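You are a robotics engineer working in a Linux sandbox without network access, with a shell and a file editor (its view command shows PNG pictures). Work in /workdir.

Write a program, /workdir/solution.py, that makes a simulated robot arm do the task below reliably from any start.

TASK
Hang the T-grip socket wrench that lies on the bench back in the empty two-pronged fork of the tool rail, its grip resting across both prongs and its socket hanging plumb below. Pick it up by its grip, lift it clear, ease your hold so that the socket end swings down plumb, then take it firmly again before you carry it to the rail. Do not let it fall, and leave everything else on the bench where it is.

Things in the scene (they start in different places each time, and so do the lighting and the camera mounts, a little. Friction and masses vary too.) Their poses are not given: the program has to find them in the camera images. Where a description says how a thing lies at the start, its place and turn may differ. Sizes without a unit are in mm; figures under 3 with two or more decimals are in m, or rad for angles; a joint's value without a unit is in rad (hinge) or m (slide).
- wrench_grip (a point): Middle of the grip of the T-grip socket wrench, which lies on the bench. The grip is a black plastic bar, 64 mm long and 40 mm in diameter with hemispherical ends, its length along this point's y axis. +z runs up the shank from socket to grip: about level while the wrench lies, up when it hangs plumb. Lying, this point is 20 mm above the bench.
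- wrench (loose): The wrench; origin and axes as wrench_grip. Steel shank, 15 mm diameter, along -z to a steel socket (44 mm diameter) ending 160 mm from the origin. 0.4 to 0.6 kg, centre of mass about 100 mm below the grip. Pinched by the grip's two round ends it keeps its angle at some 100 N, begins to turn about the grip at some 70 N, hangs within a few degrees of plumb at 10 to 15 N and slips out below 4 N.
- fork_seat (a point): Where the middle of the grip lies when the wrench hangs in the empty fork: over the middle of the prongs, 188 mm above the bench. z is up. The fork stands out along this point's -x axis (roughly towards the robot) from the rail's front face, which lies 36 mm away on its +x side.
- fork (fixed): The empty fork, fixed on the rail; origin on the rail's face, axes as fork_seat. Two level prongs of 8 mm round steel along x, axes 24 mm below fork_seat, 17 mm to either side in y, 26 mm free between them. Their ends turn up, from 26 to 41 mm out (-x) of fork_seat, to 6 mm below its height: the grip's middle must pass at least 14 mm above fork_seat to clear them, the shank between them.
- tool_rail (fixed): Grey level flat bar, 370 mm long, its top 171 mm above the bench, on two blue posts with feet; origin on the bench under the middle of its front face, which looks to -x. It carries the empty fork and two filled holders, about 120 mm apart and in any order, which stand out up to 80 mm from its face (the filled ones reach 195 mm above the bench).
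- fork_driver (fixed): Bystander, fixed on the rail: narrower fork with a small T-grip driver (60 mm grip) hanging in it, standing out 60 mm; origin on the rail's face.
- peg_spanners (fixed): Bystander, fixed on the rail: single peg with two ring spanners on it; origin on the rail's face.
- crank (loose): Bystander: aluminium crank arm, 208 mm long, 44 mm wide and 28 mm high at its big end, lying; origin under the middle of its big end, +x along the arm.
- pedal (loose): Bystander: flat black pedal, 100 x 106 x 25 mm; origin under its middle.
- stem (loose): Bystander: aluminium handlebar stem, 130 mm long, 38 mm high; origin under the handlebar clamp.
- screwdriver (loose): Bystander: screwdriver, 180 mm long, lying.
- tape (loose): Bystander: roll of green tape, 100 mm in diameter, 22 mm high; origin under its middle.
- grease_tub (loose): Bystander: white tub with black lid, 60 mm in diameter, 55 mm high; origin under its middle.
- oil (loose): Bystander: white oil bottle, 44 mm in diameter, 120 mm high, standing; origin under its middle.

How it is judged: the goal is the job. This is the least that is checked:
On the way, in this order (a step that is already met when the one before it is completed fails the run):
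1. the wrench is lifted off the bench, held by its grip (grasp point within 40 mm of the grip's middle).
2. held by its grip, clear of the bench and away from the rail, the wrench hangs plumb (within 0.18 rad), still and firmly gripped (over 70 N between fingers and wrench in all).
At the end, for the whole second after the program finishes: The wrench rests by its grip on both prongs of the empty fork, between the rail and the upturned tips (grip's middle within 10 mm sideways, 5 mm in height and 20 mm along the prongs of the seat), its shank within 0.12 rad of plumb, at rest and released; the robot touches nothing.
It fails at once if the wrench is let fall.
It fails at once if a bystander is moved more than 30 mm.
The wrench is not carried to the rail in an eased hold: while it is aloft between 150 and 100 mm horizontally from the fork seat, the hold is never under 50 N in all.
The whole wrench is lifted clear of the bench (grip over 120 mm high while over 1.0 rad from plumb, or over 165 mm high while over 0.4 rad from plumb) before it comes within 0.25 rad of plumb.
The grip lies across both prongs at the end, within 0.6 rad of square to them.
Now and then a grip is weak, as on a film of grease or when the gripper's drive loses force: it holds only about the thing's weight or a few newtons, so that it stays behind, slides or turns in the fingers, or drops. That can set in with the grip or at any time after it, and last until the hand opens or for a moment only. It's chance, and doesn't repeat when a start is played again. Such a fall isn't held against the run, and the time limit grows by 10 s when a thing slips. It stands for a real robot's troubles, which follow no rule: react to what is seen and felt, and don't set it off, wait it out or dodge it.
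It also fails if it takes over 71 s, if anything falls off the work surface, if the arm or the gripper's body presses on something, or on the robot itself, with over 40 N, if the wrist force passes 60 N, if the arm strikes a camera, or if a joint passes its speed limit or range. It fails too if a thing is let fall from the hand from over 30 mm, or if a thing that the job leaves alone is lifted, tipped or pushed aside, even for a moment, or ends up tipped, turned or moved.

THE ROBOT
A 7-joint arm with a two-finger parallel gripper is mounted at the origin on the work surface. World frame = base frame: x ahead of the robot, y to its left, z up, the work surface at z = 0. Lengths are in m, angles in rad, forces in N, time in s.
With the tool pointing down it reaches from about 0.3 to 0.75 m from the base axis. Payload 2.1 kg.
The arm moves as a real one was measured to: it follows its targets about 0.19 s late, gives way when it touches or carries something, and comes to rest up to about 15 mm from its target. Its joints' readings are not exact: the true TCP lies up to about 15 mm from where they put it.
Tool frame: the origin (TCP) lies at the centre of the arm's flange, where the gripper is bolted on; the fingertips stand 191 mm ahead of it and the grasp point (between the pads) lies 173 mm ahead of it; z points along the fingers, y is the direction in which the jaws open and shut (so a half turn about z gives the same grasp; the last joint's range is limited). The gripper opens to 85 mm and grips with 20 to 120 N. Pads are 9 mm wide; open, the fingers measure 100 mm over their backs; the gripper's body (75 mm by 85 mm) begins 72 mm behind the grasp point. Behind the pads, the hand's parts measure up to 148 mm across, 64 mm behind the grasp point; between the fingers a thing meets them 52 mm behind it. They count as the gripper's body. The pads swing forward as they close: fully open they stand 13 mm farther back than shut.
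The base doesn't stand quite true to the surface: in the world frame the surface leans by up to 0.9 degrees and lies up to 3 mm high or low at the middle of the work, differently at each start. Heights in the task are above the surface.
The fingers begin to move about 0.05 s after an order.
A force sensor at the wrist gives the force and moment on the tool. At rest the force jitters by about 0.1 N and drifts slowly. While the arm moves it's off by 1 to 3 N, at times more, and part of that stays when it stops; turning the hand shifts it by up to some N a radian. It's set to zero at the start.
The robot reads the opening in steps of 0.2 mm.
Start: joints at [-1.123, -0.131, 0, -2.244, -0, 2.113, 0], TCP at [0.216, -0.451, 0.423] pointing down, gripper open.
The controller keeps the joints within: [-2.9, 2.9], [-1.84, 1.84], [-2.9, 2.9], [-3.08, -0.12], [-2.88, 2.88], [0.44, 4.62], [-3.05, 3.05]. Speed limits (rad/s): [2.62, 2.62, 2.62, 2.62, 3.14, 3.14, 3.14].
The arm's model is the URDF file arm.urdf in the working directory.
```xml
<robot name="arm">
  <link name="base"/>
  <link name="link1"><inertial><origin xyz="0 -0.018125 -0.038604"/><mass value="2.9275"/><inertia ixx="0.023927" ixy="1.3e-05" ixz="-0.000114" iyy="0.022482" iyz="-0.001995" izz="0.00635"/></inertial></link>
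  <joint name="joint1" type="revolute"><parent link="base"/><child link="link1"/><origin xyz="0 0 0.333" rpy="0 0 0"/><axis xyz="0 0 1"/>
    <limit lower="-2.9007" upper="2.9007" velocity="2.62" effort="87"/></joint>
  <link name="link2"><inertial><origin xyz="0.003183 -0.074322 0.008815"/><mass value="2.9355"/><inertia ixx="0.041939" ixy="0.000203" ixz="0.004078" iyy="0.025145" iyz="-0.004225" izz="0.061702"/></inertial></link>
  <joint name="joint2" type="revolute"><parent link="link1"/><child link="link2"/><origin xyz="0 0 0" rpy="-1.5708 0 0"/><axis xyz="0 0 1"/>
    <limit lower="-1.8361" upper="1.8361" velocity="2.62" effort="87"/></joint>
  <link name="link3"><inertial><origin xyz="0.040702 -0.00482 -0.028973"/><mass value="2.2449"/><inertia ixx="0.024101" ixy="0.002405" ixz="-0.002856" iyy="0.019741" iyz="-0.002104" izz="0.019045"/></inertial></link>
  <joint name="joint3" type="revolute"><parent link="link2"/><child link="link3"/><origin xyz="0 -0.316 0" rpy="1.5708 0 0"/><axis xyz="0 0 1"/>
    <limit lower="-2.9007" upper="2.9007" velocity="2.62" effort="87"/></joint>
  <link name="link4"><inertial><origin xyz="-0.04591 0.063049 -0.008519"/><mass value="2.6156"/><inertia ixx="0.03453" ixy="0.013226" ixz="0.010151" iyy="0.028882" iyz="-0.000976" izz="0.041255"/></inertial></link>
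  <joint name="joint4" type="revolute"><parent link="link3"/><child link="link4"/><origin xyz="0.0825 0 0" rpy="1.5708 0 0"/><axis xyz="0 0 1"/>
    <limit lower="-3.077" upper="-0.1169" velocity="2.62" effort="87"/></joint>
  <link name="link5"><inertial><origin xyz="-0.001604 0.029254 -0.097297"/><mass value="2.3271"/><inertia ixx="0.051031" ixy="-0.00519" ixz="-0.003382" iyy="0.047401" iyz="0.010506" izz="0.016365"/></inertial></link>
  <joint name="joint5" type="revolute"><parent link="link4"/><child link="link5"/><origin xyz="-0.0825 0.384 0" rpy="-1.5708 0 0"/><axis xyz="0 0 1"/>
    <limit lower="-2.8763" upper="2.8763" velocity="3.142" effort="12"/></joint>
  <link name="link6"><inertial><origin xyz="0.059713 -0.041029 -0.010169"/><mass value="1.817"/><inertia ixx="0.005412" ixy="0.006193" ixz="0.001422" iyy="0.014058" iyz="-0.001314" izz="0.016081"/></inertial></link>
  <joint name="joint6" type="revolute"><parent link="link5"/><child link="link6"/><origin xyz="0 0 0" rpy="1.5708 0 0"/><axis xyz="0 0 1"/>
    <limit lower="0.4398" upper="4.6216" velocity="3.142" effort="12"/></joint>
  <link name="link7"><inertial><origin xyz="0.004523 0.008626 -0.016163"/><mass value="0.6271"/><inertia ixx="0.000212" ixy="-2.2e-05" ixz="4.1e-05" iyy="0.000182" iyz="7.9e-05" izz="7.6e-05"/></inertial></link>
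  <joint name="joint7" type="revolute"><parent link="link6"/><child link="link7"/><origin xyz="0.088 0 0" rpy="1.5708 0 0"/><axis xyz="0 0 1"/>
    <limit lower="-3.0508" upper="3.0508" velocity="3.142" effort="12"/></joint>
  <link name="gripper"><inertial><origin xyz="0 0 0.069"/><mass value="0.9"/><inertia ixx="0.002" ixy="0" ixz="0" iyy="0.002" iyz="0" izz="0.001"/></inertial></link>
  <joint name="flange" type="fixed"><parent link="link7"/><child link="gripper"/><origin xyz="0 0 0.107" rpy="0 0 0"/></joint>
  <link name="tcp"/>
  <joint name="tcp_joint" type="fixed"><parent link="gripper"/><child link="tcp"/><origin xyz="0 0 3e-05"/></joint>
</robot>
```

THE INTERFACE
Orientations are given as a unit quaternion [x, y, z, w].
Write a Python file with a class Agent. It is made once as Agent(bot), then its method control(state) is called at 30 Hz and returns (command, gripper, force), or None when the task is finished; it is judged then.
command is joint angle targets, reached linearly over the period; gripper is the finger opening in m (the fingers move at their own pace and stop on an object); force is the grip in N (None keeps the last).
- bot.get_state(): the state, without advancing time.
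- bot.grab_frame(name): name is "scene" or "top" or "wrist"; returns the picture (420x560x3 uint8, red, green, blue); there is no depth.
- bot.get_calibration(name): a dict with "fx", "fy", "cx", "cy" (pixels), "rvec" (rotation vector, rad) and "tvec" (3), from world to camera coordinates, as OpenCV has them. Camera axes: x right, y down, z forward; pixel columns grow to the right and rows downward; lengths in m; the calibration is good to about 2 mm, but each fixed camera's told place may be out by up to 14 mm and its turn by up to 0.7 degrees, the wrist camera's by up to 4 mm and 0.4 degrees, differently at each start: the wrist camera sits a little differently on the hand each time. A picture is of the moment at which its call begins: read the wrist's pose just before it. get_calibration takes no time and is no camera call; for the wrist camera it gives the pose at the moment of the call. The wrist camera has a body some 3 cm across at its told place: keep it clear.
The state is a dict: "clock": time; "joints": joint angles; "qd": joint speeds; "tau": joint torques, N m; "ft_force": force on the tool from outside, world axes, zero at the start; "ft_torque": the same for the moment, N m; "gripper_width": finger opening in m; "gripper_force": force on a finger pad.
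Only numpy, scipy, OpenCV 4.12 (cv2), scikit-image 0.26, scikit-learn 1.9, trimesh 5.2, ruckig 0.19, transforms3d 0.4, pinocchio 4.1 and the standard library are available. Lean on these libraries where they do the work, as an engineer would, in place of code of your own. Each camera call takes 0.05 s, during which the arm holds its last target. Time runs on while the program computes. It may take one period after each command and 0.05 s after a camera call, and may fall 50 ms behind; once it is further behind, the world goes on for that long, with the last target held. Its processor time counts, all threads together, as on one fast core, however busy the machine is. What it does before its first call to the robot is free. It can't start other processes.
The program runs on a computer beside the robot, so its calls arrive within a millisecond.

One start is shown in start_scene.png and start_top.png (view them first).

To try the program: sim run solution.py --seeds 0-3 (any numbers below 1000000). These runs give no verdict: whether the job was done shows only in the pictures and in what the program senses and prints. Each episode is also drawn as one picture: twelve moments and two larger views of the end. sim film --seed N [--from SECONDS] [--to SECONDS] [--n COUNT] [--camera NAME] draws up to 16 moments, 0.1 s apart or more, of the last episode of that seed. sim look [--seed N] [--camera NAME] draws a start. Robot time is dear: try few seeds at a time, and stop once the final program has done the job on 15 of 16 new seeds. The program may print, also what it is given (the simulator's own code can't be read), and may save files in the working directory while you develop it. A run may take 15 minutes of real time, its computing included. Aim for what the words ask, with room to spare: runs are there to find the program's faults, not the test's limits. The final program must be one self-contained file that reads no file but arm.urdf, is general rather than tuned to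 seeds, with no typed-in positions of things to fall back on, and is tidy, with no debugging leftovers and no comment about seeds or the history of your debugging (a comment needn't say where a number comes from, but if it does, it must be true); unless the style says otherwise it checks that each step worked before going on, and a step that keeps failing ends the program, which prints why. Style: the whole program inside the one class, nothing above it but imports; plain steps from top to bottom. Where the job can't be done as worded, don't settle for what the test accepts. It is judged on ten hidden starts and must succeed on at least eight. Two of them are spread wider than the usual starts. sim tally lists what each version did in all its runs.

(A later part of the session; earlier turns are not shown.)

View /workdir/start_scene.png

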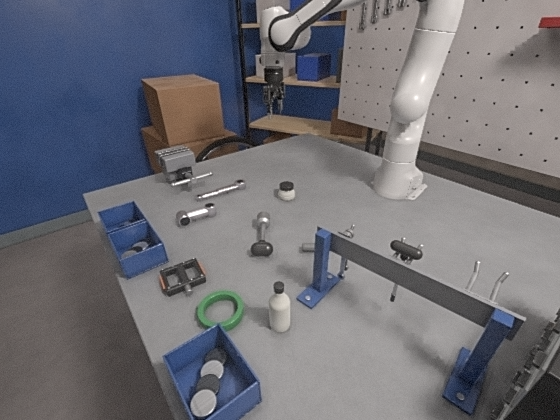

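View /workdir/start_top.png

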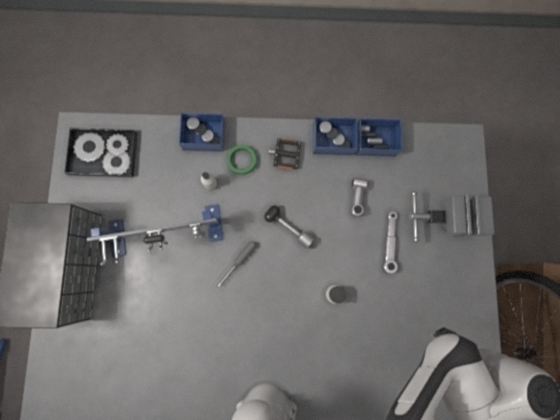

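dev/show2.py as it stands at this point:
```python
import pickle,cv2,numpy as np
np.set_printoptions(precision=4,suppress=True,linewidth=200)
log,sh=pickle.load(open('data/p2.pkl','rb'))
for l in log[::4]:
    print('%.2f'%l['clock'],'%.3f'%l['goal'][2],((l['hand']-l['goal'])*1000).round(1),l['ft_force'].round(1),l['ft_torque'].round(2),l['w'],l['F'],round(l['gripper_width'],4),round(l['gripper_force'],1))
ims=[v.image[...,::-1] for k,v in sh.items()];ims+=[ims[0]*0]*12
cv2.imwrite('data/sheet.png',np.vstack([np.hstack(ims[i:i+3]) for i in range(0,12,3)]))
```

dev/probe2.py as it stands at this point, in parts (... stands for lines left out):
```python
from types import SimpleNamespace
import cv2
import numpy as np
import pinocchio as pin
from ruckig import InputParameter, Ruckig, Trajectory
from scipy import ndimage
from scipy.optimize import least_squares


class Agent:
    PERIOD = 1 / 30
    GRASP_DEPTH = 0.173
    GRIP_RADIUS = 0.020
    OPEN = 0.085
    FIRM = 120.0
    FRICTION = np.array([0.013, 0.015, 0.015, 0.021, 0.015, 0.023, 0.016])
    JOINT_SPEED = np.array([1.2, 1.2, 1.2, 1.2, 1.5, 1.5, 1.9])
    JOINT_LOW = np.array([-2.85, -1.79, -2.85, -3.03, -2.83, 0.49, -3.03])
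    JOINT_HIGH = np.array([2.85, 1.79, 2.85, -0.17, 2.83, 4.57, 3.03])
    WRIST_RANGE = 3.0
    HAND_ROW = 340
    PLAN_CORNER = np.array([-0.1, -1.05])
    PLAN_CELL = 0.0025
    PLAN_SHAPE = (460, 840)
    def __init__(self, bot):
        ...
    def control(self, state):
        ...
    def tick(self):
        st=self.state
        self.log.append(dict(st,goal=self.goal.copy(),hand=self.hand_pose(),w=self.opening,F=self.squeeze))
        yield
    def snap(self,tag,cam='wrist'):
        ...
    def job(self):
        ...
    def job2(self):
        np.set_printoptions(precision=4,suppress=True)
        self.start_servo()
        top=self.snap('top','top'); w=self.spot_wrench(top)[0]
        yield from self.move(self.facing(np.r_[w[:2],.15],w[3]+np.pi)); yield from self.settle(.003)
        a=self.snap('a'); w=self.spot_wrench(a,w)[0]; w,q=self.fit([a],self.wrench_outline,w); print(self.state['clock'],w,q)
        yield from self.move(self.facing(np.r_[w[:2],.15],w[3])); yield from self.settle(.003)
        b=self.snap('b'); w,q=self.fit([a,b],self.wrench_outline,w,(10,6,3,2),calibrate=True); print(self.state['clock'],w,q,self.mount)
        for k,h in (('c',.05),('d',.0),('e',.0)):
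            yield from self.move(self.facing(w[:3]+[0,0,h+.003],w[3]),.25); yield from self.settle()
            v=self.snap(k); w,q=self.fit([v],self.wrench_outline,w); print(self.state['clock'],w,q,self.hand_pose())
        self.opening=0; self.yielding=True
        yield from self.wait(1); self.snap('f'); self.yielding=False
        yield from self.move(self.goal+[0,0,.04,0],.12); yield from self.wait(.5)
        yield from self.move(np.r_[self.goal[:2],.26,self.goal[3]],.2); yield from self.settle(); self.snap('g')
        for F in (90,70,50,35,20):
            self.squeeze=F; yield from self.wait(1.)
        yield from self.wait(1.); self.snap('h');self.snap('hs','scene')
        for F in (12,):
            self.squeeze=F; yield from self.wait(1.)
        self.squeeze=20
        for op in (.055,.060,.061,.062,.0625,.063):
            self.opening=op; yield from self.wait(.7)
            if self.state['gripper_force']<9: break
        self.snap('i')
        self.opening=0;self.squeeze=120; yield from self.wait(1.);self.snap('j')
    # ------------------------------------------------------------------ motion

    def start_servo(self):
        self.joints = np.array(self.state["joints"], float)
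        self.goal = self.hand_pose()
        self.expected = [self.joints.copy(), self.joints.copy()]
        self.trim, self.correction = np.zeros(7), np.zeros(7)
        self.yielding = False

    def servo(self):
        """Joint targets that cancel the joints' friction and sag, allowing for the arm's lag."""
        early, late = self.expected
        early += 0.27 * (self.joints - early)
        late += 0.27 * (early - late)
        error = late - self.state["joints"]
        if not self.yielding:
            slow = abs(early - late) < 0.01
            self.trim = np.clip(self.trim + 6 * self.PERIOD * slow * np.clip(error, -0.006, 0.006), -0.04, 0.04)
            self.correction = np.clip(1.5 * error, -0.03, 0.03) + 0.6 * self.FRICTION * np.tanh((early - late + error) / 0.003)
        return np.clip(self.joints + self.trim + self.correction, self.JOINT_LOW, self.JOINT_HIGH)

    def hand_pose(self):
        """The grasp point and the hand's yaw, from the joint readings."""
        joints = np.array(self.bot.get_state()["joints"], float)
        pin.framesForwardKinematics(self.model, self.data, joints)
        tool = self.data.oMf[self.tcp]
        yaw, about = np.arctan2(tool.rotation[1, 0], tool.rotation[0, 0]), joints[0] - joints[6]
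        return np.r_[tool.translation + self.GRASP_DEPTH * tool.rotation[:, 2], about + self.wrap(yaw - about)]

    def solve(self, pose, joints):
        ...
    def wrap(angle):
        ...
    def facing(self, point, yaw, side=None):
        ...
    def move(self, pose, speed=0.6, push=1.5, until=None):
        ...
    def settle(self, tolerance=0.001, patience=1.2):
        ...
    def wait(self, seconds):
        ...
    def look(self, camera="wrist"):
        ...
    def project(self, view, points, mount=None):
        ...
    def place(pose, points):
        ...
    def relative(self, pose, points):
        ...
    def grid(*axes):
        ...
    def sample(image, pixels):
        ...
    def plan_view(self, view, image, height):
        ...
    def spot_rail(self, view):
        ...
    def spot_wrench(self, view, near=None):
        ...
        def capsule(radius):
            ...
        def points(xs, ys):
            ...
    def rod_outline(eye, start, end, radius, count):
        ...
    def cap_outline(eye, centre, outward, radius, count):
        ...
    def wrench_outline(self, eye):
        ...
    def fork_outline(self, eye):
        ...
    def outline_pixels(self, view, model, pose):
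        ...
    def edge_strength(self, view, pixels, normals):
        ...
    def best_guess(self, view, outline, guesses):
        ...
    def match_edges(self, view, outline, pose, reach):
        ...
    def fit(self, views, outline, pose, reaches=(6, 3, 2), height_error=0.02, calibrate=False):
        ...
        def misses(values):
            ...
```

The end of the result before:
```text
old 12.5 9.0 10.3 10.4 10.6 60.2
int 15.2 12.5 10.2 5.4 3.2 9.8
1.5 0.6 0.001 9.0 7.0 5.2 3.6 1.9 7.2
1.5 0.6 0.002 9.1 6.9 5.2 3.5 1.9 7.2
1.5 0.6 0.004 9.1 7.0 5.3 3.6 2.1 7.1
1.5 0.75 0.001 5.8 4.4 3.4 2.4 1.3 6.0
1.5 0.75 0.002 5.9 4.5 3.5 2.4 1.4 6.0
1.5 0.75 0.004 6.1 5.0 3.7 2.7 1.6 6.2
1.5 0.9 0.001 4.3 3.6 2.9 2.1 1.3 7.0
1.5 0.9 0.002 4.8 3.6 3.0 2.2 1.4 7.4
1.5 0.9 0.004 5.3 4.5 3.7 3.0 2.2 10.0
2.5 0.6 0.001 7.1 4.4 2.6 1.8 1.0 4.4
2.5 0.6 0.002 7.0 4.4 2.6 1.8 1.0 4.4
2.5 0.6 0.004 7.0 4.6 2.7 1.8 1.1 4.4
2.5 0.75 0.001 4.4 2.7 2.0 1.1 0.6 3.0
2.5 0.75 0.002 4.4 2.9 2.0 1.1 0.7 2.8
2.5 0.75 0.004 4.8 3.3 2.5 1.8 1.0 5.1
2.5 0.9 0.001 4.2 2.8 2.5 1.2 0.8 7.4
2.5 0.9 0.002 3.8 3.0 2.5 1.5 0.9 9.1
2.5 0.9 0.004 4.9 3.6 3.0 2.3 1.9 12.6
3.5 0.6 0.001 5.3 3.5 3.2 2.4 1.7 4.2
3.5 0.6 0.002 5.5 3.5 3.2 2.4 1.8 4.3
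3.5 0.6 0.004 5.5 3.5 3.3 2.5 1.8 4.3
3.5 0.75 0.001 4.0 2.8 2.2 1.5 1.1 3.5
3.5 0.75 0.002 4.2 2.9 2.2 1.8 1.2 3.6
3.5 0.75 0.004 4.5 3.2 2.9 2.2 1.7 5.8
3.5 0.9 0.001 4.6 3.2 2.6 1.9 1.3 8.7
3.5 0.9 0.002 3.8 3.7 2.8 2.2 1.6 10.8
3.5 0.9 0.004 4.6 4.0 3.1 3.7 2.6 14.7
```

```bash
cd /workdir; python - <<'E'
s=open('dev/motion.txt').read()
a=s.index("    def start_servo"); b=s.index("    def hand_pose")
s=s[:a]+'''    def start_servo(self):
        self.joints = np.array(self.state["joints"], float)
        self.goal = self.hand_pose()
        self.history = [(self.state["clock"] - 1, self.joints)]
        self.aim, self.trim, self.drag = self.joints, np.zeros(7), np.zeros(7)
        self.yielding = False

    def servo(self):
        """Joint targets that cancel friction (by direction of travel) and sag (by a slow trim)."""
        now = self.state["clock"]
        self.history = self.history[-15:] + [(now, self.joints)]
        times, past = zip(*self.history)
        due = np.array([np.interp(now - self.LAG, times, joint) for joint in np.transpose(past)])
        error = due - self.state["joints"]
        if not self.yielding:
            gain = 2.5 * self.PERIOD / (1 + ((self.joints - due) / 0.03) ** 2)
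            self.trim = np.clip(self.trim + gain * np.sign(error) * np.clip(abs(error) - 0.0004, 0, 0.02), -0.05, 0.05)
        aim = self.joints + self.trim
        self.drag = np.clip(self.drag + (aim - self.aim) / 0.0015, -1, 1)
        self.aim = aim
        return np.clip(aim + 0.75 * self.FRICTION * self.drag, self.JOINT_LOW, self.JOINT_HIGH)

'''+s[b:]
open('dev/motion.txt','w').write(s)
s=open('dev/head.txt').read().replace("    GRASP_DEPTH","    LAG = 0.19\n    GRASP_DEPTH");open('dev/head.txt','w').write(s)
s=open('dev/probe2_job.txt').read()
s=s.replace("        a=self.snap('a');","        if abs(self.state['qd']).max()>.08: return\n        a=self.snap('a');").replace("h+.003","h+.006").replace("w=self.opening","q=self.joints.copy(),trim=self.trim.copy(),drag=self.drag.copy(),w=self.opening")
s=s.replace("        yield from self.move(self.goal+[0,0,.04","        if self.state['gripper_width']<.05: return\n        yield from self.move(self.goal+[0,0,.04")
open('dev/probe2_job.txt','w').write(s)
E
cat dev/head.txt dev/probe2_job.txt dev/motion.txt dev/core.txt > dev/probe2.py; sim run dev/probe2.py --seeds 5; python dev/show2.py
```

View /workdir/data/sheet.png

```text
seed 5: ran (29.25 s, 0.52 s of it while the program computed)
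  peaks (forces smoothed over 0.04 s; joint_speed as a share of its limit): {'wrist_N': 12.23, 'joint_speed': 0.62}
  printed:
    3.15 [ 0.522  -0.2908  0.0107 -0.3319] 0.8191489361702128
    6.6667 [ 0.5223 -0.2918  0.0103 -0.3213] 0.7894736842105263 [-0.0007  0.0009]
    8.6167 [ 0.5211 -0.2915  0.014  -0.2693] 0.9493670886075949 [ 0.5319 -0.2773  0.0662 -0.2977]
    10.4333 [ 0.522  -0.2954  0.0156 -0.224 ] 0.9836065573770492 [ 0.5136 -0.3054  0.0203 -0.2929]
    12.05 [ 0.5223 -0.3002  0.016  -0.1904] 0.9682539682539683 [ 0.5223 -0.2951  0.0241 -0.2236]
seed 5 drawn, picture: /workdir/pics/film_5_5.png
1 run
0.00 0.250 [-0.  -0.   0.   0.2] [0. 0. 0.] [-0.  0.  0.] 0.085 120.0 0.0854 0.0
0.45 0.249 [-2.6 -1.5  0.9 20.5] [-0.2  0.   0.1] [-0.01 -0.   -0.  ] 0.085 120.0 0.085 0.0
0.58 0.245 [-12.5  -6.8   3.6 105.9] [-0.2 -0.6  0.5] [-0.04  0.03  0.  ] 0.085 120.0 0.085 0.0
0.72 0.239 [-28.1 -12.6   4.4 222.5] [-0.8 -0.9  0. ] [-0.05  0.05 -0.  ] 0.085 120.0 0.085 0.0
0.85 0.230 [-38.6 -18.    5.  305.6] [ 0.2 -0.7 -0.4] [-0.07  0.04 -0.02] 0.085 120.0 0.085 0.0
0.98 0.222 [-39.9 -19.4   6.1 338.8] [-0.9  0.6  0.8] [-0.05 -0.05 -0.03] 0.085 120.0 0.085 0.0
1.12 0.214 [-37.9 -18.2   7.6 350.5] [0.3 0.  0.9] [-0.02 -0.12 -0.04] 0.085 120.0 0.085 0.0
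1.25 0.206 [-36.  -20.5  11.7 350.7] [1.  0.1 0.4] [-0.03 -0.16 -0.03] 0.085 120.0 0.085 0.0
1.38 0.197 [-35.9 -24.4  18.8 347.1] [ 2.4 -0.9  0.5] [-0.06 -0.12 -0.02] 0.085 120.0 0.085 0.0
1.52 0.189 [-37.3 -25.2  22.4 345. ] [ 2.5 -1.2  0.3] [-0.09 -0.16 -0.03] 0.085 120.0 0.085 0.0
1.65 0.181 [-38.3 -24.4  22.4 344.1] [ 3.   0.  -0.2] [-0.11 -0.15 -0.02] 0.085 120.0 0.085 0.0
1.78 0.172 [-39.  -23.7  21.3 343.5] [ 2.1 -2.1  0.1] [-0.14 -0.18 -0.01] 0.085 120.0 0.085 0.0
1.92 0.164 [-39.7 -23.5  20.5 342.8] [ 3.8 -1.6  0.1] [-0.19 -0.18  0.01] 0.085 120.0 0.085 0.0
2.05 0.157 [-38.3 -22.3  19.6 325.8] [ 4.1 -2.4  0.6] [-0.24 -0.19  0.03] 0.085 120.0 0.085 0.0
2.18 0.152 [-29.2 -16.5  16.3 251. ] [ 3.5 -3.   0.1] [-0.26 -0.19  0.04] 0.085 120.0 0.085 0.0
2.32 0.150 [-13.8  -7.   10.3 138.9] [ 3.3 -3.1 -0.3] [-0.23 -0.24  0.06] 0.085 120.0 0.085 0.0
2.45 0.150 [-1.4 -0.   3.9 52.9] [ 3.5 -3.2  0.2] [-0.26 -0.23  0.06] 0.085 120.0 0.085 0.0
2.58 0.150 [ 2.7  0.6 -0.7 16.5] [ 3.6 -3.   0.2] [-0.28 -0.21  0.07] 0.085 120.0 0.085 0.0
2.72 0.150 [ 1.1 -2.7 -3.3 -3.4] [ 3.  -3.4 -0.1] [-0.34 -0.18  0.08] 0.085 120.0 0.085 0.0
2.85 0.150 [ -2.9  -4.3  -4.3 -13. ] [ 2.7 -3.9  0.1] [-0.36 -0.14  0.09] 0.085 120.0 0.085 0.0
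2.98 0.150 [-2.8 -1.8 -4.7 -9.5] [ 3.5 -4.   0.3] [-0.33 -0.2   0.09] 0.085 120.0 0.085 0.0
3.12 0.150 [ 0.5  1.3 -3.7 -2.7] [ 2.9 -3.6 -0.2] [-0.33 -0.19  0.08] 0.085 120.0 0.085 0.0
3.37 0.150 [  3.4   2.4  -0.1 -12.5] [ 2.9 -3.3  0.1] [-0.31 -0.16  0.07] 0.085 120.0 0.085 0.0
3.50 0.150 [   3.2    2.1    0.7 -100.7] [ 3.1 -3.5 -0.3] [-0.29 -0.17  0.08] 0.085 120.0 0.085 0.0
3.63 0.150 [   1.3    0.2    0.9 -251.9] [ 2.8 -2.9 -0.5] [-0.28 -0.17  0.07] 0.085 120.0 0.085 0.0
3.77 0.150 [  -2.    -3.9    0.9 -383.2] [ 3.5 -3.7  0. ] [-0.3  -0.18  0.07] 0.085 120.0 0.085 0.0
3.90 0.150 [  -4.2   -6.     0.9 -438.3] [ 3.1 -2.8 -1. ] [-0.31 -0.17  0.04] 0.085 120.0 0.085 0.0
4.03 0.150 [  -1.8   -2.     1.7 -443.8] [ 3.8 -3.   0.6] [-0.27 -0.19  0.02] 0.085 120.0 0.085 0.0
4.17 0.150 [   2.5    7.2    2.1 -434.8] [ 3.  -1.3  0.3] [-0.12 -0.22 -0.01] 0.085 120.0 0.085 0.0
4.30 0.150 [   3.4   11.3    1.6 -435.6] [2.8 0.3 0.8] [ 0.   -0.25 -0.02] 0.085 120.0 0.085 0.0
4.43 0.150 [  -2.3    3.2    0.6 -452.8] [3.1 0.2 0.4] [-0.06 -0.21 -0.01] 0.085 120.0 0.085 0.0
4.57 0.150 [  -8.6   -6.8   -0.2 -465.7] [ 1.4 -0.7  0.1] [-0.12 -0.09 -0.02] 0.085 120.0 0.085 0.0
4.70 0.150 [  -7.7   -6.7   -0.3 -459.3] [ 0.8 -0.7  0. ] [-0.09 -0.07 -0.02] 0.085 120.0 0.085 0.0
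4.83 0.150 [  -1.1    2.9   -0.2 -444.1] [ 0.3  0.3 -0.5] [-0.01 -0.06 -0.02] 0.085 120.0 0.085 0.0
4.97 0.150 [   4.4   11.3    0.1 -431.2] [-0.3  1.3 -0.6] [ 0.08 -0.05 -0.  ] 0.085 120.0 0.085 0.0
5.10 0.150 [   3.8    8.7    0.3 -400.2] [ 0.3  2.1 -0. ] [ 0.07 -0.    0.02] 0.085 120.0 0.085 0.0
5.23 0.150 [  -2.2   -3.9    0.4 -300.8] [-0.7 -1.   0.1] [-0.05  0.09  0.04] 0.085 120.0 0.085 0.0
5.37 0.150 [  -5.8  -11.8    0.2 -162. ] [-1.8 -2.  -0.3] [-0.14  0.15  0.05] 0.085 120.0 0.085 0.0
5.50 0.150 [ -1.8  -5.6  -0.  -57.8] [-1.6 -1.6  0.1] [-0.12  0.13  0.06] 0.085 120.0 0.085 0.0
5.63 0.150 [ 5.2  8.4 -0.5 -4.3] [-1.3 -1.  -0.2] [-0.03  0.08  0.07] 0.085 120.0 0.085 0.0
5.77 0.150 [ 7.6 15.2 -0.8 13.6] [-0.5  0.5  0.1] [0.1  0.03 0.07] 0.085 120.0 0.085 0.0
5.90 0.150 [ 1.6  4.1 -0.9  0.9] [-1.3 -1.1  0.5] [-0.03  0.08  0.06] 0.085 120.0 0.085 0.0
6.03 0.150 [ -6.5 -10.4  -0.8 -11.8] [-1.8 -2.5 -0.4] [-0.15  0.17  0.05] 0.085 120.0 0.085 0.0
6.17 0.150 [ -6.3 -12.7  -0.4  -7.9] [-1.9 -2.6  0.1] [-0.2   0.18  0.07] 0.085 120.0 0.085 0.0
6.30 0.150 [ 1.7  0.3 -0.3 15.8] [-1.9 -1.2 -0.2] [-0.06  0.12  0.08] 0.085 120.0 0.085 0.0
6.43 0.150 [ 8.1 12.2 -0.2 30.3] [-0.7 -0.  -0.2] [0.05 0.07 0.08] 0.085 120.0 0.085 0.0
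6.57 0.150 [ 6.2  8.7 -0.3 16.5] [-0.4 -0.3 -0.2] [0.05 0.07 0.07] 0.085 120.0 0.085 0.0
6.75 0.150 [ -5.  -11.5   0.2 -20.9] [-1.6 -3.   0.1] [-0.13  0.16  0.04] 0.085 120.0 0.085 0.0
6.88 0.138 [ -7.5 -15.4  11.6 -30.2] [-2.1 -2.8 -0.2] [-0.23  0.21  0.06] 0.085 120.0 0.085 0.0
7.02 0.108 [-2.2 -0.3 36.6 -9.7] [-0.7 -1.6  0.9] [-0.08  0.12  0.08] 0.085 120.0 0.085 0.0
7.15 0.078 [ 4.  16.5 49.3 14.6] [-1.3  0.3  1.7] [0.05 0.04 0.08] 0.085 120.0 0.085 0.0
7.28 0.067 [ 1.6 16.2 31.2 11.1] [-0.5  0.1  0.6] [0.08 0.02 0.07] 0.085 120.0 0.085 0.0
7.42 0.066 [ -8.3  -0.2   2.9 -11.2] [-2.  -2.  -1.2] [-0.08  0.16  0.06] 0.085 120.0 0.085 0.0
7.55 0.066 [ -9.3 -14.2  -6.8 -19. ] [-2.8 -2.7 -1.2] [-0.18  0.18  0.05] 0.085 120.0 0.085 0.0
7.68 0.066 [  2.1 -11.6  -1.1  -3.7] [-2.4 -2.2 -0.4] [-0.16  0.15  0.07] 0.085 120.0 0.085 0.0
7.82 0.066 [13.5  2.8  5.  20.9] [-0.8 -1.   0.6] [-0.04  0.04  0.08] 0.085 120.0 0.085 0.0
7.95 0.066 [10.8 12.1  2.8 23.7] [-0.2  0.6 -0. ] [0.1  0.05 0.07] 0.085 120.0 0.085 0.0
8.08 0.066 [ 1.2  2.8 -0.2  2.7] [-1.  -1.  -0.4] [0.01 0.13 0.07] 0.085 120.0 0.085 0.0
8.22 0.066 [ -6.1 -12.1  -0.  -22.9] [-2.  -2.6 -0.6] [-0.2   0.18  0.06] 0.085 120.0 0.085 0.0
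8.35 0.066 [ -5.6 -12.9   0.2 -24.5] [-1.7 -2.5  0.1] [-0.2   0.18  0.06] 0.085 120.0 0.085 0.0
8.48 0.066 [3.3 1.8 0.3 0.9] [-1.1 -1.2  0.2] [-0.06  0.1   0.07] 0.085 120.0 0.085 0.0
8.62 0.066 [ 9.6 14.5 -0.1 23.5] [-0.6  0.6  0. ] [0.06 0.05 0.08] 0.085 120.0 0.085 0.0
8.80 0.059 [ 3.7  4.5  6.3 -0.7] [-0.4 -0.2  0.4] [-0.02  0.07  0.06] 0.085 120.0 0.085 0.0
8.93 0.039 [ -7.4  -6.7  23.  -41.1] [-1.5 -2.2  1.4] [-0.14  0.15  0.07] 0.085 120.0 0.085 0.0
9.07 0.022 [-13.3  -7.3  27.8 -44.9] [-2.8 -2.5  0.4] [-0.16  0.24  0.06] 0.085 120.0 0.085 0.0
9.20 0.020 [ -2.7   1.7  16.8 -11.2] [-1.6 -2.  -0.1] [-0.09  0.11  0.07] 0.085 120.0 0.085 0.0
9.33 0.020 [ 7.3 12.2  7.9 13.8] [-0.6 -0.  -0.1] [-0.04  0.14  0.09] 0.085 120.0 0.085 0.0
9.47 0.020 [ 8.   9.6  4.7 12. ] [-0.6 -0.1 -0.3] [0.01 0.07 0.08] 0.085 120.0 0.085 0.0
9.60 0.020 [-1.  -3.9  1.9 -6.7] [-1.3 -2.1  0.6] [-0.09  0.14  0.07] 0.085 120.0 0.085 0.0
9.73 0.020 [ -7.8 -13.   -0.3 -15.4] [-1.7 -2.4  0.2] [-0.11  0.15  0.05] 0.085 120.0 0.085 0.1
9.87 0.020 [-4.8 -7.  -1.2 -3.6] [-1.9 -2.   0.3] [-0.15  0.16  0.08] 0.085 120.0 0.085 0.0
10.00 0.020 [ 3.3  7.3 -1.2 18.9] [-1.8 -0.8  0.4] [-0.01  0.1   0.06] 0.085 120.0 0.085 0.0
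10.13 0.020 [ 7.1 12.5 -0.5 22.7] [-0.3  0.3  0.1] [0.06 0.05 0.08] 0.085 120.0 0.085 0.0
10.27 0.020 [3.2 1.8 0.6 5.5] [-1.1 -1.1 -0.5] [-0.04  0.08  0.07] 0.085 120.0 0.085 0.0
10.40 0.020 [ -4.6 -11.6   0.7 -17.7] [-2.3 -2.2 -0. ] [-0.11  0.14  0.05] 0.085 120.0 0.085 0.0
10.58 0.020 [ -7.   -6.8  -1.3 -27.6] [-1.4 -2.1  0.2] [-0.13  0.13  0.08] 0.085 120.0 0.085 0.0
10.72 0.021 [ -1.4   8.5  -2.9 -34. ] [-1.5 -0.9 -0.6] [-0.06  0.11  0.07] 0.085 120.0 0.085 0.0
10.85 0.022 [  5.7  13.9  -0.4 -11. ] [-0.1  0.1  0.4] [ 0.04 -0.03  0.09] 0.085 120.0 0.085 0.0
10.98 0.022 [  3.1   2.9   1.6 -10.9] [-1.2 -0.7  0.6] [-0.04  0.11  0.08] 0.085 120.0 0.085 0.0
11.12 0.022 [ -2.9 -11.4   2.4 -17.6] [-0.9 -1.9  0.3] [ 0.06 -0.02  0.04] 0.085 120.0 0.085 0.5
11.25 0.022 [ -5.1 -12.2   0.1  -9.3] [-1.8 -2.6  0.6] [-0.22  0.15  0.08] 0.085 120.0 0.085 0.0
11.38 0.022 [-2.   2.5 -5.4 10.9] [-1.5 -1.1 -0.5] [-0.07  0.15  0.09] 0.085 120.0 0.085 0.0
11.52 0.022 [ 3.4 13.8 -6.4 27.2] [-0.7 -0.5 -0.3] [-0.05  0.08  0.09] 0.085 120.0 0.085 0.0
11.65 0.022 [ 4.7  9.2 -2.8 17.6] [-0.4 -0.3  0.2] [0.03 0.1  0.08] 0.085 120.0 0.085 0.0
11.78 0.022 [-0.6 -6.9  2.2 -6.3] [-2.  -0.2  0.4] [0.51 0.19 0.14] 0.085 120.0 0.085 1.1
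11.92 0.022 [ -4.8 -15.6   4.1 -21.6] [-2.2 -3.3  0.4] [-0.19  0.2   0.07] 0.085 120.0 0.085 0.0
12.05 0.022 [0.3 0.3 2.5 0.4] [-1.6 -1.9  0.5] [-0.15  0.15  0.07] 0 120.0 0.085 0.0
12.23 0.022 [ 4.4 14.2 -1.2 21.2] [-0.9 -1.2  0.8] [-0.12  0.12  0.08] 0 120.0 0.0741 0.2
12.37 0.022 [ 5.4 17.4 -1.  26.4] [-1.1 -1.7  0.8] [-0.03  0.19  0.09] 0 120.0 0.0577 129.1
12.50 0.022 [ 5.2 17.5 -1.3 26.4] [-1.4 -1.7  4. ] [-0.05  0.17  0.08] 0 120.0 0.0577 128.5
12.63 0.022 [ 5.2 17.5 -1.3 26.4] [-1.5 -1.6  4.5] [-0.06  0.21  0.08] 0 120.0 0.0577 128.5
12.77 0.022 [ 5.2 17.5 -1.3 26.4] [-1.6 -1.9  4.7] [-0.07  0.21  0.09] 0 120.0 0.0577 128.5
12.90 0.022 [ 5.2 17.5 -1.3 26.4] [-1.7 -1.6  4.5] [-0.07  0.21  0.09] 0 120.0 0.0577 128.5
13.03 0.022 [ 5.2 17.5 -1.3 26.4] [-1.5 -1.8  4.4] [-0.07  0.21  0.09] 0 120.0 0.0577 128.5
13.22 0.023 [ 5.2 17.5 -2.8 26.4] [-1.7 -1.9  4.5] [-0.07  0.2   0.07] 0 120.0 0.0577 128.5
13.35 0.036 [  2.9  12.2 -15.1  16.3] [-0.1  1.2 -1.1] [ 0.29 -0.14  0.2 ] 0 120.0 0.0577 128.0
13.48 0.052 [ -5.8  -4.7 -29.3 -11.6] [-1.4 -1.8 -2.2] [-0.03  0.14  0.12] 0 120.0 0.0577 127.9
13.62 0.061 [-12.2 -14.5 -32.  -30.1] [-2.6 -3.2 -4.4] [-0.24  0.51  0.03] 0 120.0 0.0575 128.2
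13.75 0.062 [ -8.5  -5.6 -21.  -16.9] [-1.4 -2.9 -3.7] [-0.07  0.56  0.06] 0 120.0 0.0575 128.5
13.88 0.062 [  1.8  11.2 -10.8  13.2] [-0.8 -0.4 -3.1] [0.18 0.35 0.12] 0 120.0 0.0575 128.5
14.02 0.062 [ 6.  17.2 -5.4 25.4] [-0.   0.9 -3.7] [0.39 0.32 0.16] 0 120.0 0.0575 128.5
14.15 0.062 [ 0.6  4.4 -2.6  5.5] [-1.9 -0.8 -3.8] [0.13 0.5  0.08] 0 120.0 0.0575 128.5
14.28 0.063 [ -6.1 -12.3  -1.1 -17.9] [-1.7 -3.  -4.4] [-0.16  0.59  0.02] 0 120.0 0.0575 128.5
14.42 0.079 [ -6.5 -14.9 -15.2 -17.2] [-1.6 -3.8 -3.6] [-0.26  0.56  0.01] 0 120.0 0.0575 128.5
14.55 0.105 [  0.4  -0.  -39.1   6.6] [-1.8 -1.4 -5.7] [0.15 0.64 0.11] 0 120.0 0.0575 128.4
14.68 0.132 [ 11.2  11.1 -47.6  25.3] [-0.5  0.  -4.8] [0.26 0.43 0.15] 0 120.0 0.0575 128.5
14.82 0.158 [ 13.5   7.1 -42.5  16.3] [-0.3 -0.6 -4.5] [0.29 0.36 0.13] 0 120.0 0.0575 128.5
14.95 0.185 [  4.6  -8.4 -36.1 -11.5] [-1.1 -2.1 -4.1] [0.01 0.54 0.05] 0 120.0 0.0575 128.6
15.08 0.212 [ -4.  -17.5 -33.6 -31.1] [-2.4 -2.5 -4.3] [-0.2   0.69  0.  ] 0 120.0 0.0575 128.6
15.22 0.238 [ -2.5  -9.  -34.1 -13.2] [-3.2 -2.9 -4. ] [-0.07  0.63  0.06] 0 120.0 0.0575 128.6
15.35 0.257 [  5.    8.7 -27.7  18.2] [-0.8 -0.5 -4.9] [0.21 0.46 0.13] 0 120.0 0.0575 128.6
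15.48 0.260 [ 7.4 16.2 -6.4 31.2] [-0.6  1.3 -3.5] [0.42 0.35 0.17] 0 120.0 0.0575 128.6
15.62 0.260 [-0.1  5.3  7.3  9.4] [-1.4 -0.4 -2. ] [0.1  0.42 0.1 ] 0 120.0 0.0575 128.7
15.75 0.260 [-11.5  -9.1   4.2 -20.8] [-2.6 -2.5 -4.2] [-0.1   0.67  0.03] 0 120.0 0.0575 128.6
15.88 0.260 [-13.9 -11.2  -2.4 -25.9] [-2.7 -3.8 -4.3] [-0.24  0.69  0.02] 0 120.0 0.0575 128.5
16.02 0.260 [-4.7  2.5 -5.5  1.5] [-1.4 -1.4 -4.6] [0.12 0.54 0.1 ] 0 120.0 0.0575 128.5
16.15 0.260 [ 6.7 14.1 -3.8 25.2] [-0.1 -0.3 -3.8] [0.3  0.32 0.16] 0 120.0 0.0575 128.6
16.28 0.260 [ 7.9 10.9 -0.8 16.3] [-0.   0.4 -3.8] [0.33 0.35 0.15] 0 120.0 0.0575 128.6
16.42 0.260 [ -0.4  -5.4   0.3 -13.8] [-1.4 -2.7 -3.5] [-0.03  0.51  0.06] 0 120.0 0.0575 128.6
16.55 0.260 [ -7.7 -15.2  -0.  -28.9] [-2.7 -3.6 -4.3] [-0.22  0.66  0.01] 0 120.0 0.0575 128.6
16.68 0.260 [-4.8 -7.7 -0.5 -9.2] [-1.9 -3.1 -3.7] [-0.1   0.57  0.04] 0 120.0 0.0575 128.5
16.87 0.260 [ 6.6 13.6 -0.6 30.7] [-0.9 -0.4 -4.2] [0.24 0.4  0.14] 0 90 0.0575 128.6
17.00 0.260 [ 7.1 14.6 -0.6 26.2] [ 0.3  1.1 -3.4] [0.37 0.33 0.15] 0 90 0.0575 128.6
17.13 0.260 [-1.7 -1.5 -0.6 -6.3] [-1.3 -2.1 -3.8] [0.01 0.49 0.06] 0 90 0.0575 128.6
17.27 0.260 [ -9.5 -15.   -0.5 -32.2] [-2.  -3.4 -3.5] [-0.22  0.65  0.  ] 0 90 0.0575 128.6
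17.40 0.260 [ -6.7 -11.   -0.4 -24.1] [-2.8 -2.9 -3.5] [-0.16  0.62  0.04] 0 90 0.0575 128.6
17.53 0.260 [ 3.5  6.2 -0.3  8.9] [-1.  -0.7 -3.9] [0.18 0.42 0.11] 0 90 0.0575 128.6
17.67 0.260 [ 9.3 16.4 -0.3 28.2] [-0.3  0.9 -4.1] [0.41 0.31 0.17] 0 90 0.0575 128.6
17.80 0.260 [ 4.6  7.5 -0.2 11.8] [-0.9 -0.3 -4.4] [0.19 0.44 0.12] 0 70 0.0575 128.6
17.93 0.260 [ -4.8  -9.4  -0.2 -16.5] [-1.9 -3.4 -4.1] [-0.09  0.57  0.04] 0 70 0.0575 128.6
18.07 0.260 [ -8.5 -15.6  -0.2 -22.2] [-2.5 -4.  -3.9] [-0.26  0.69  0.  ] 0 70 0.0575 128.6
18.20 0.260 [-1.6 -3.9 -0.2  0.8] [-1.7 -2.1 -3.3] [0.02 0.51 0.09] 0 70 0.0575 128.6
18.33 0.260 [ 6.9 11.3 -0.2 24.7] [-1.   0.3 -4. ] [0.27 0.39 0.13] 0 70 0.0575 128.6
18.47 0.260 [ 7.9 13.2 -0.2 20.7] [ 0.3  0.6 -4.1] [0.35 0.35 0.14] 0 70 0.0575 128.6
18.60 0.260 [-0.1 -1.3 -0.2 -7.5] [-0.8 -1.6 -4.1] [0.03 0.51 0.07] 0 70 0.0575 128.6
18.73 0.260 [ -7.6 -14.3  -0.2 -30.7] [-2.3 -3.5 -3.9] [-0.21  0.64  0.01] 0 70 0.0575 128.6
18.87 0.260 [ -5.7 -11.1  -0.2 -16.2] [-2.7 -3.  -4.1] [-0.17  0.63  0.04] 0 50 0.0575 128.6
19.00 0.260 [ 3.6  5.2 -0.2 15.1] [-0.9 -0.4 -4.5] [0.15 0.44 0.12] 0 50 0.0575 128.6
19.13 0.260 [ 9.  15.2 -0.2 32.9] [-0.2  1.  -4.2] [0.39 0.34 0.18] 0 50 0.0575 128.6
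19.27 0.260 [ 4.5  6.9 -0.2 11.1] [-0.1 -0.7 -3.9] [0.19 0.42 0.11] 0 50 0.0575 128.6
19.40 0.260 [ -5.   -9.9  -0.2 -20.8] [-2.4 -2.7 -3.5] [-0.09  0.59  0.04] 0 50 0.0575 128.6
19.53 0.260 [ -8.5 -15.7  -0.2 -32. ] [-2.6 -3.9 -4.2] [-0.26  0.69  0.01] 0 50 0.0575 128.6
19.67 0.260 [-1.1 -3.2 -0.2 -8.1] [-1.5 -0.9 -4.7] [0.02 0.5  0.08] 0 50 0.0575 128.6
19.80 0.260 [ 7.7 12.7 -0.2 21.9] [ 0.1  0.6 -3.8] [0.29 0.39 0.15] 0 35 0.0575 128.6
19.93 0.260 [ 8.4 14.2 -0.2 24.7] [ 0.2  0.4 -4. ] [0.37 0.34 0.15] 0 35 0.0575 128.6
20.07 0.260 [ 0.1 -1.  -0.2 -3.4] [-2. -2. -4.] [0.02 0.52 0.07] 0 35 0.0575 128.6
20.20 0.260 [ -7.7 -14.4  -0.2 -23.6] [-2.6 -3.5 -4. ] [-0.21  0.65  0.03] 0 35 0.0575 128.6
20.33 0.260 [ -6.1 -11.7  -0.2 -14.4] [-2.1 -3.6 -4.3] [-0.19  0.64  0.03] 0 35 0.0575 128.6
20.47 0.260 [ 3.1  4.3 -0.2 15.5] [-1.  -0.4 -3.7] [0.18 0.43 0.12] 0 35 0.0575 128.6
20.60 0.260 [ 8.6 14.7 -0.3 26.9] [-0.2  0.7 -4. ] [0.37 0.34 0.16] 0 35 0.0575 128.6
20.73 0.260 [ 4.4  7.5 -0.3  8.5] [-0.7 -0.8 -4.6] [0.23 0.4  0.12] 0 35 0.0575 128.6
20.87 0.260 [ -4.9  -8.8  -0.3 -22.4] [-1.4 -2.4 -3.6] [-0.08  0.57  0.05] 0 20 0.0575 128.6
21.00 0.260 [ -8.6 -15.   -0.2 -27.4] [-2.6 -3.8 -3.9] [-0.26  0.68  0.  ] 0 20 0.0575 128.6
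21.13 0.260 [-1.7 -3.4 -0.2 -1.5] [-1.  -2.3 -3.7] [0.01 0.51 0.07] 0 20 0.0575 128.6
21.27 0.260 [ 6.8 12.2 -0.1 27.9] [-0.1  0.5 -3.5] [0.29 0.38 0.14] 0 20 0.0575 128.6
21.40 0.260 [ 7.4 13.9 -0.  25.3] [ 0.3  1.  -3.7] [0.37 0.34 0.15] 0 20 0.0575 128.6
21.53 0.260 [-1.1 -1.2  0.  -5.5] [-1.8 -1.6 -4. ] [0.02 0.49 0.07] 0 20 0.0575 128.6
21.67 0.260 [ -8.8 -14.4   0.  -31. ] [-2.6 -3.2 -3.9] [-0.2   0.65  0.01] 0 20 0.0575 128.6
21.80 0.260 [ -6.7 -10.9   0.  -24.1] [-1.8 -3.  -3.6] [-0.19  0.63  0.03] 0 20 0.0575 128.6
21.93 0.260 [3. 6. 0. 8.] [-0.6 -1.  -3.6] [0.16 0.43 0.1 ] 0 20 0.0575 128.6
22.07 0.260 [ 8.6 16.6 -0.1 27.8] [-0.1  0.9 -4.2] [0.42 0.33 0.17] 0 20 0.0575 128.6
22.20 0.260 [ 4.1  8.3 -0.2 12.4] [-0.  -0.4 -3.9] [0.2  0.43 0.11] 0 20 0.0575 128.6
22.33 0.260 [ -5.2  -8.6  -0.1 -16. ] [-2.2 -2.1 -3.9] [-0.08  0.57  0.05] 0 20 0.0575 128.6
22.47 0.260 [ -8.9 -15.5   0.1 -22.5] [-2.8 -3.7 -4.2] [-0.27  0.69  0.01] 0 20 0.0575 128.6
22.60 0.260 [-2.1 -4.2  0.5  0.2] [-1.5 -2.2 -3.6] [0.02 0.53 0.07] 0 20 0.0575 128.6
22.73 0.260 [ 6.5 11.2  0.6 24.6] [-0.7  0.2 -3.9] [0.27 0.41 0.13] 0 20 0.0575 128.6
22.97 0.260 [3.5 6.2 0.4 7.2] [-1.3 -0.9 -4.4] [0.11 0.47 0.08] 0 12 0.0575 128.6
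23.10 0.260 [ -3.4  -5.6   0.1 -15.3] [-1.5 -2.5 -4.5] [-0.03  0.55  0.04] 0 12 0.0575 128.6
23.23 0.260 [ -6.3 -10.3  -0.  -22.7] [-2.6 -3.3 -3.9] [-0.17  0.63  0.01] 0 12 0.0575 128.6
23.37 0.260 [-1.2 -1.7 -0.  -2.7] [-2.  -2.8 -4. ] [-0.03  0.56  0.07] 0 12 0.0575 128.6
23.50 0.260 [ 6.  11.4 -0.  22.1] [-0.6  0.4 -4. ] [0.25 0.4  0.14] 0 12 0.0575 128.6
23.63 0.260 [ 6.8 12.9 -0.  25. ] [-1.3 -0.  -4.1] [0.29 0.38 0.14] 0 12 0.0575 128.6
23.77 0.260 [-0.3  0.  -0.   0.8] [-1.6 -1.2 -4.7] [0.06 0.48 0.07] 0 12 0.0575 128.6
23.90 0.260 [ -7.7 -12.7  -0.  -23.7] [-2.4 -2.7 -3.9] [-0.15  0.62  0.02] 0.055 20 0.0575 128.6
24.03 0.260 [ -6.8 -11.   -0.1 -19.4] [-3.2 -3.7 -3.8] [-0.2   0.65  0.04] 0.055 20 0.0575 128.6
24.17 0.260 [ 2.   4.4 -0.1 10. ] [-1.3 -1.2 -3.9] [0.13 0.45 0.11] 0.055 20 0.0575 128.6
24.30 0.260 [ 7.9 15.2 -0.1 30.4] [-0.4  0.9 -3.8] [0.36 0.36 0.16] 0.055 20 0.0575 128.6
24.43 0.260 [ 4.1  8.3 -0.1 16.5] [-0.4  0.4 -4.1] [0.25 0.39 0.12] 0.055 20 0.0575 128.6
24.57 0.260 [ -5.3  -8.3  -0.1 -15.1] [-1.8 -2.6 -4.6] [-0.06  0.57  0.04] 0.06 20 0.0575 128.6
24.70 0.260 [ -9.6 -15.5  -0.1 -28.9] [-2.4 -3.9 -3.5] [-0.33  0.58 -0.01] 0.06 20 0.0603 60.2
24.83 0.260 [-2.9 -4.1 -0.1 -7.2] [-1.3 -2.4 -3.7] [-0.03  0.35  0.09] 0.06 20 0.0603 54.4
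24.97 0.260 [ 6.1 12.  -0.1 21. ] [ 0.3 -0.1 -3.7] [0.26 0.05 0.15] 0.06 20 0.0603 44.5
25.10 0.260 [ 7.6 14.8 -0.1 20.6] [-0.2  0.4 -4.3] [0.41 0.18 0.1 ] 0.06 20 0.0603 32.7
25.23 0.260 [-0.6 -0.1 -0.1 -7.8] [-2.2 -1.7 -4.2] [0.09 0.5  0.04] 0.06 20 0.0601 26.5
25.37 0.260 [ -8.6 -13.7  -0.1 -26.5] [-2.3 -3.2 -3.5] [-0.25  0.25  0.07] 0.061 20 0.061 12.5
25.50 0.260 [ -6.8 -10.9  -0.1 -12.4] [-2.  -3.8 -4.2] [-0.29  0.14  0.1 ] 0.061 20 0.061 12.2
25.63 0.260 [ 2.6  5.6 -0.1 18.5] [-0.9 -0.6 -4.5] [0.18 0.17 0.08] 0.061 20 0.061 12.2
25.77 0.260 [ 7.9 15.3 -0.1 26.6] [-0.4  0.6 -4. ] [0.38 0.04 0.08] 0.061 20 0.061 12.2
25.90 0.260 [ 3.5  7.3 -0.1  6.5] [-0.8 -0.5 -4.2] [ 0.15 -0.11  0.11] 0.061 20 0.061 12.2
26.03 0.260 [ -5.5  -8.6  -0.1 -23.1] [-2.1 -2.4 -3.4] [-0.16  0.16  0.06] 0.062 20 0.0616 4.3
26.17 0.260 [ -8.7 -14.   -0.1 -23.7] [-3.2 -3.3 -3.8] [-0.24  0.32  0.07] 0.062 20 0.062 2.6
26.30 0.260 [-1.9 -2.4 -0.1  1.7] [-2.2 -1.5 -3.9] [0.   0.28 0.07] 0.062 20 0.062 2.8
26.43 0.260 [ 6.2 12.1 -0.1 27.4] [-1.  -0.  -4.9] [0.25 0.04 0.08] 0.062 20 0.062 3.9
26.57 0.260 [ 6.6 13.  -0.1 19.3] [ 0.5  0.6 -4.1] [ 0.32 -0.21  0.11] 0.062 20 0.062 4.7
26.75 0.260 [ -4.4  -7.2   0.2 -19.8] [-1.5 -2.5 -4. ] [-0.17  0.09  0.07] 0 120 0.062 4.6
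26.88 0.260 [-10.2 -15.1  -0.1 -33.6] [-2.6 -3.4 -4.4] [-0.3   0.21  0.05] 0 120 0.0554 126.3
27.02 0.260 [-3.9 -5.8  0.8 -6.7] [-1.6 -1.9 -4.1] [-0.11  0.33  0.07] 0 120 0.0554 126.4
27.15 0.260 [ 5.6 11.   0.9 25.4] [-0.4 -0.1 -3.8] [ 0.22 -0.    0.09] 0 120 0.0554 126.6
27.28 0.260 [ 8.7 15.1  1.4 28.8] [-0.3  1.3 -4. ] [ 0.39 -0.02  0.1 ] 0 120 0.0554 126.5
27.42 0.260 [ 2.4  0.3  1.9 -1.6] [-0.7 -1.8 -4.3] [-0.    0.11  0.08] 0 120 0.0554 126.3
27.55 0.260 [ -6.1 -14.5   1.9 -29.8] [-2.6 -3.3 -3.7] [-0.27  0.35  0.07] 0 120 0.0554 126.2
27.68 0.260 [ -5.8 -13.    0.4 -23.2] [-2.  -4.  -3.2] [-0.31  0.3   0.07] 0 120 0.0554 126.6
```

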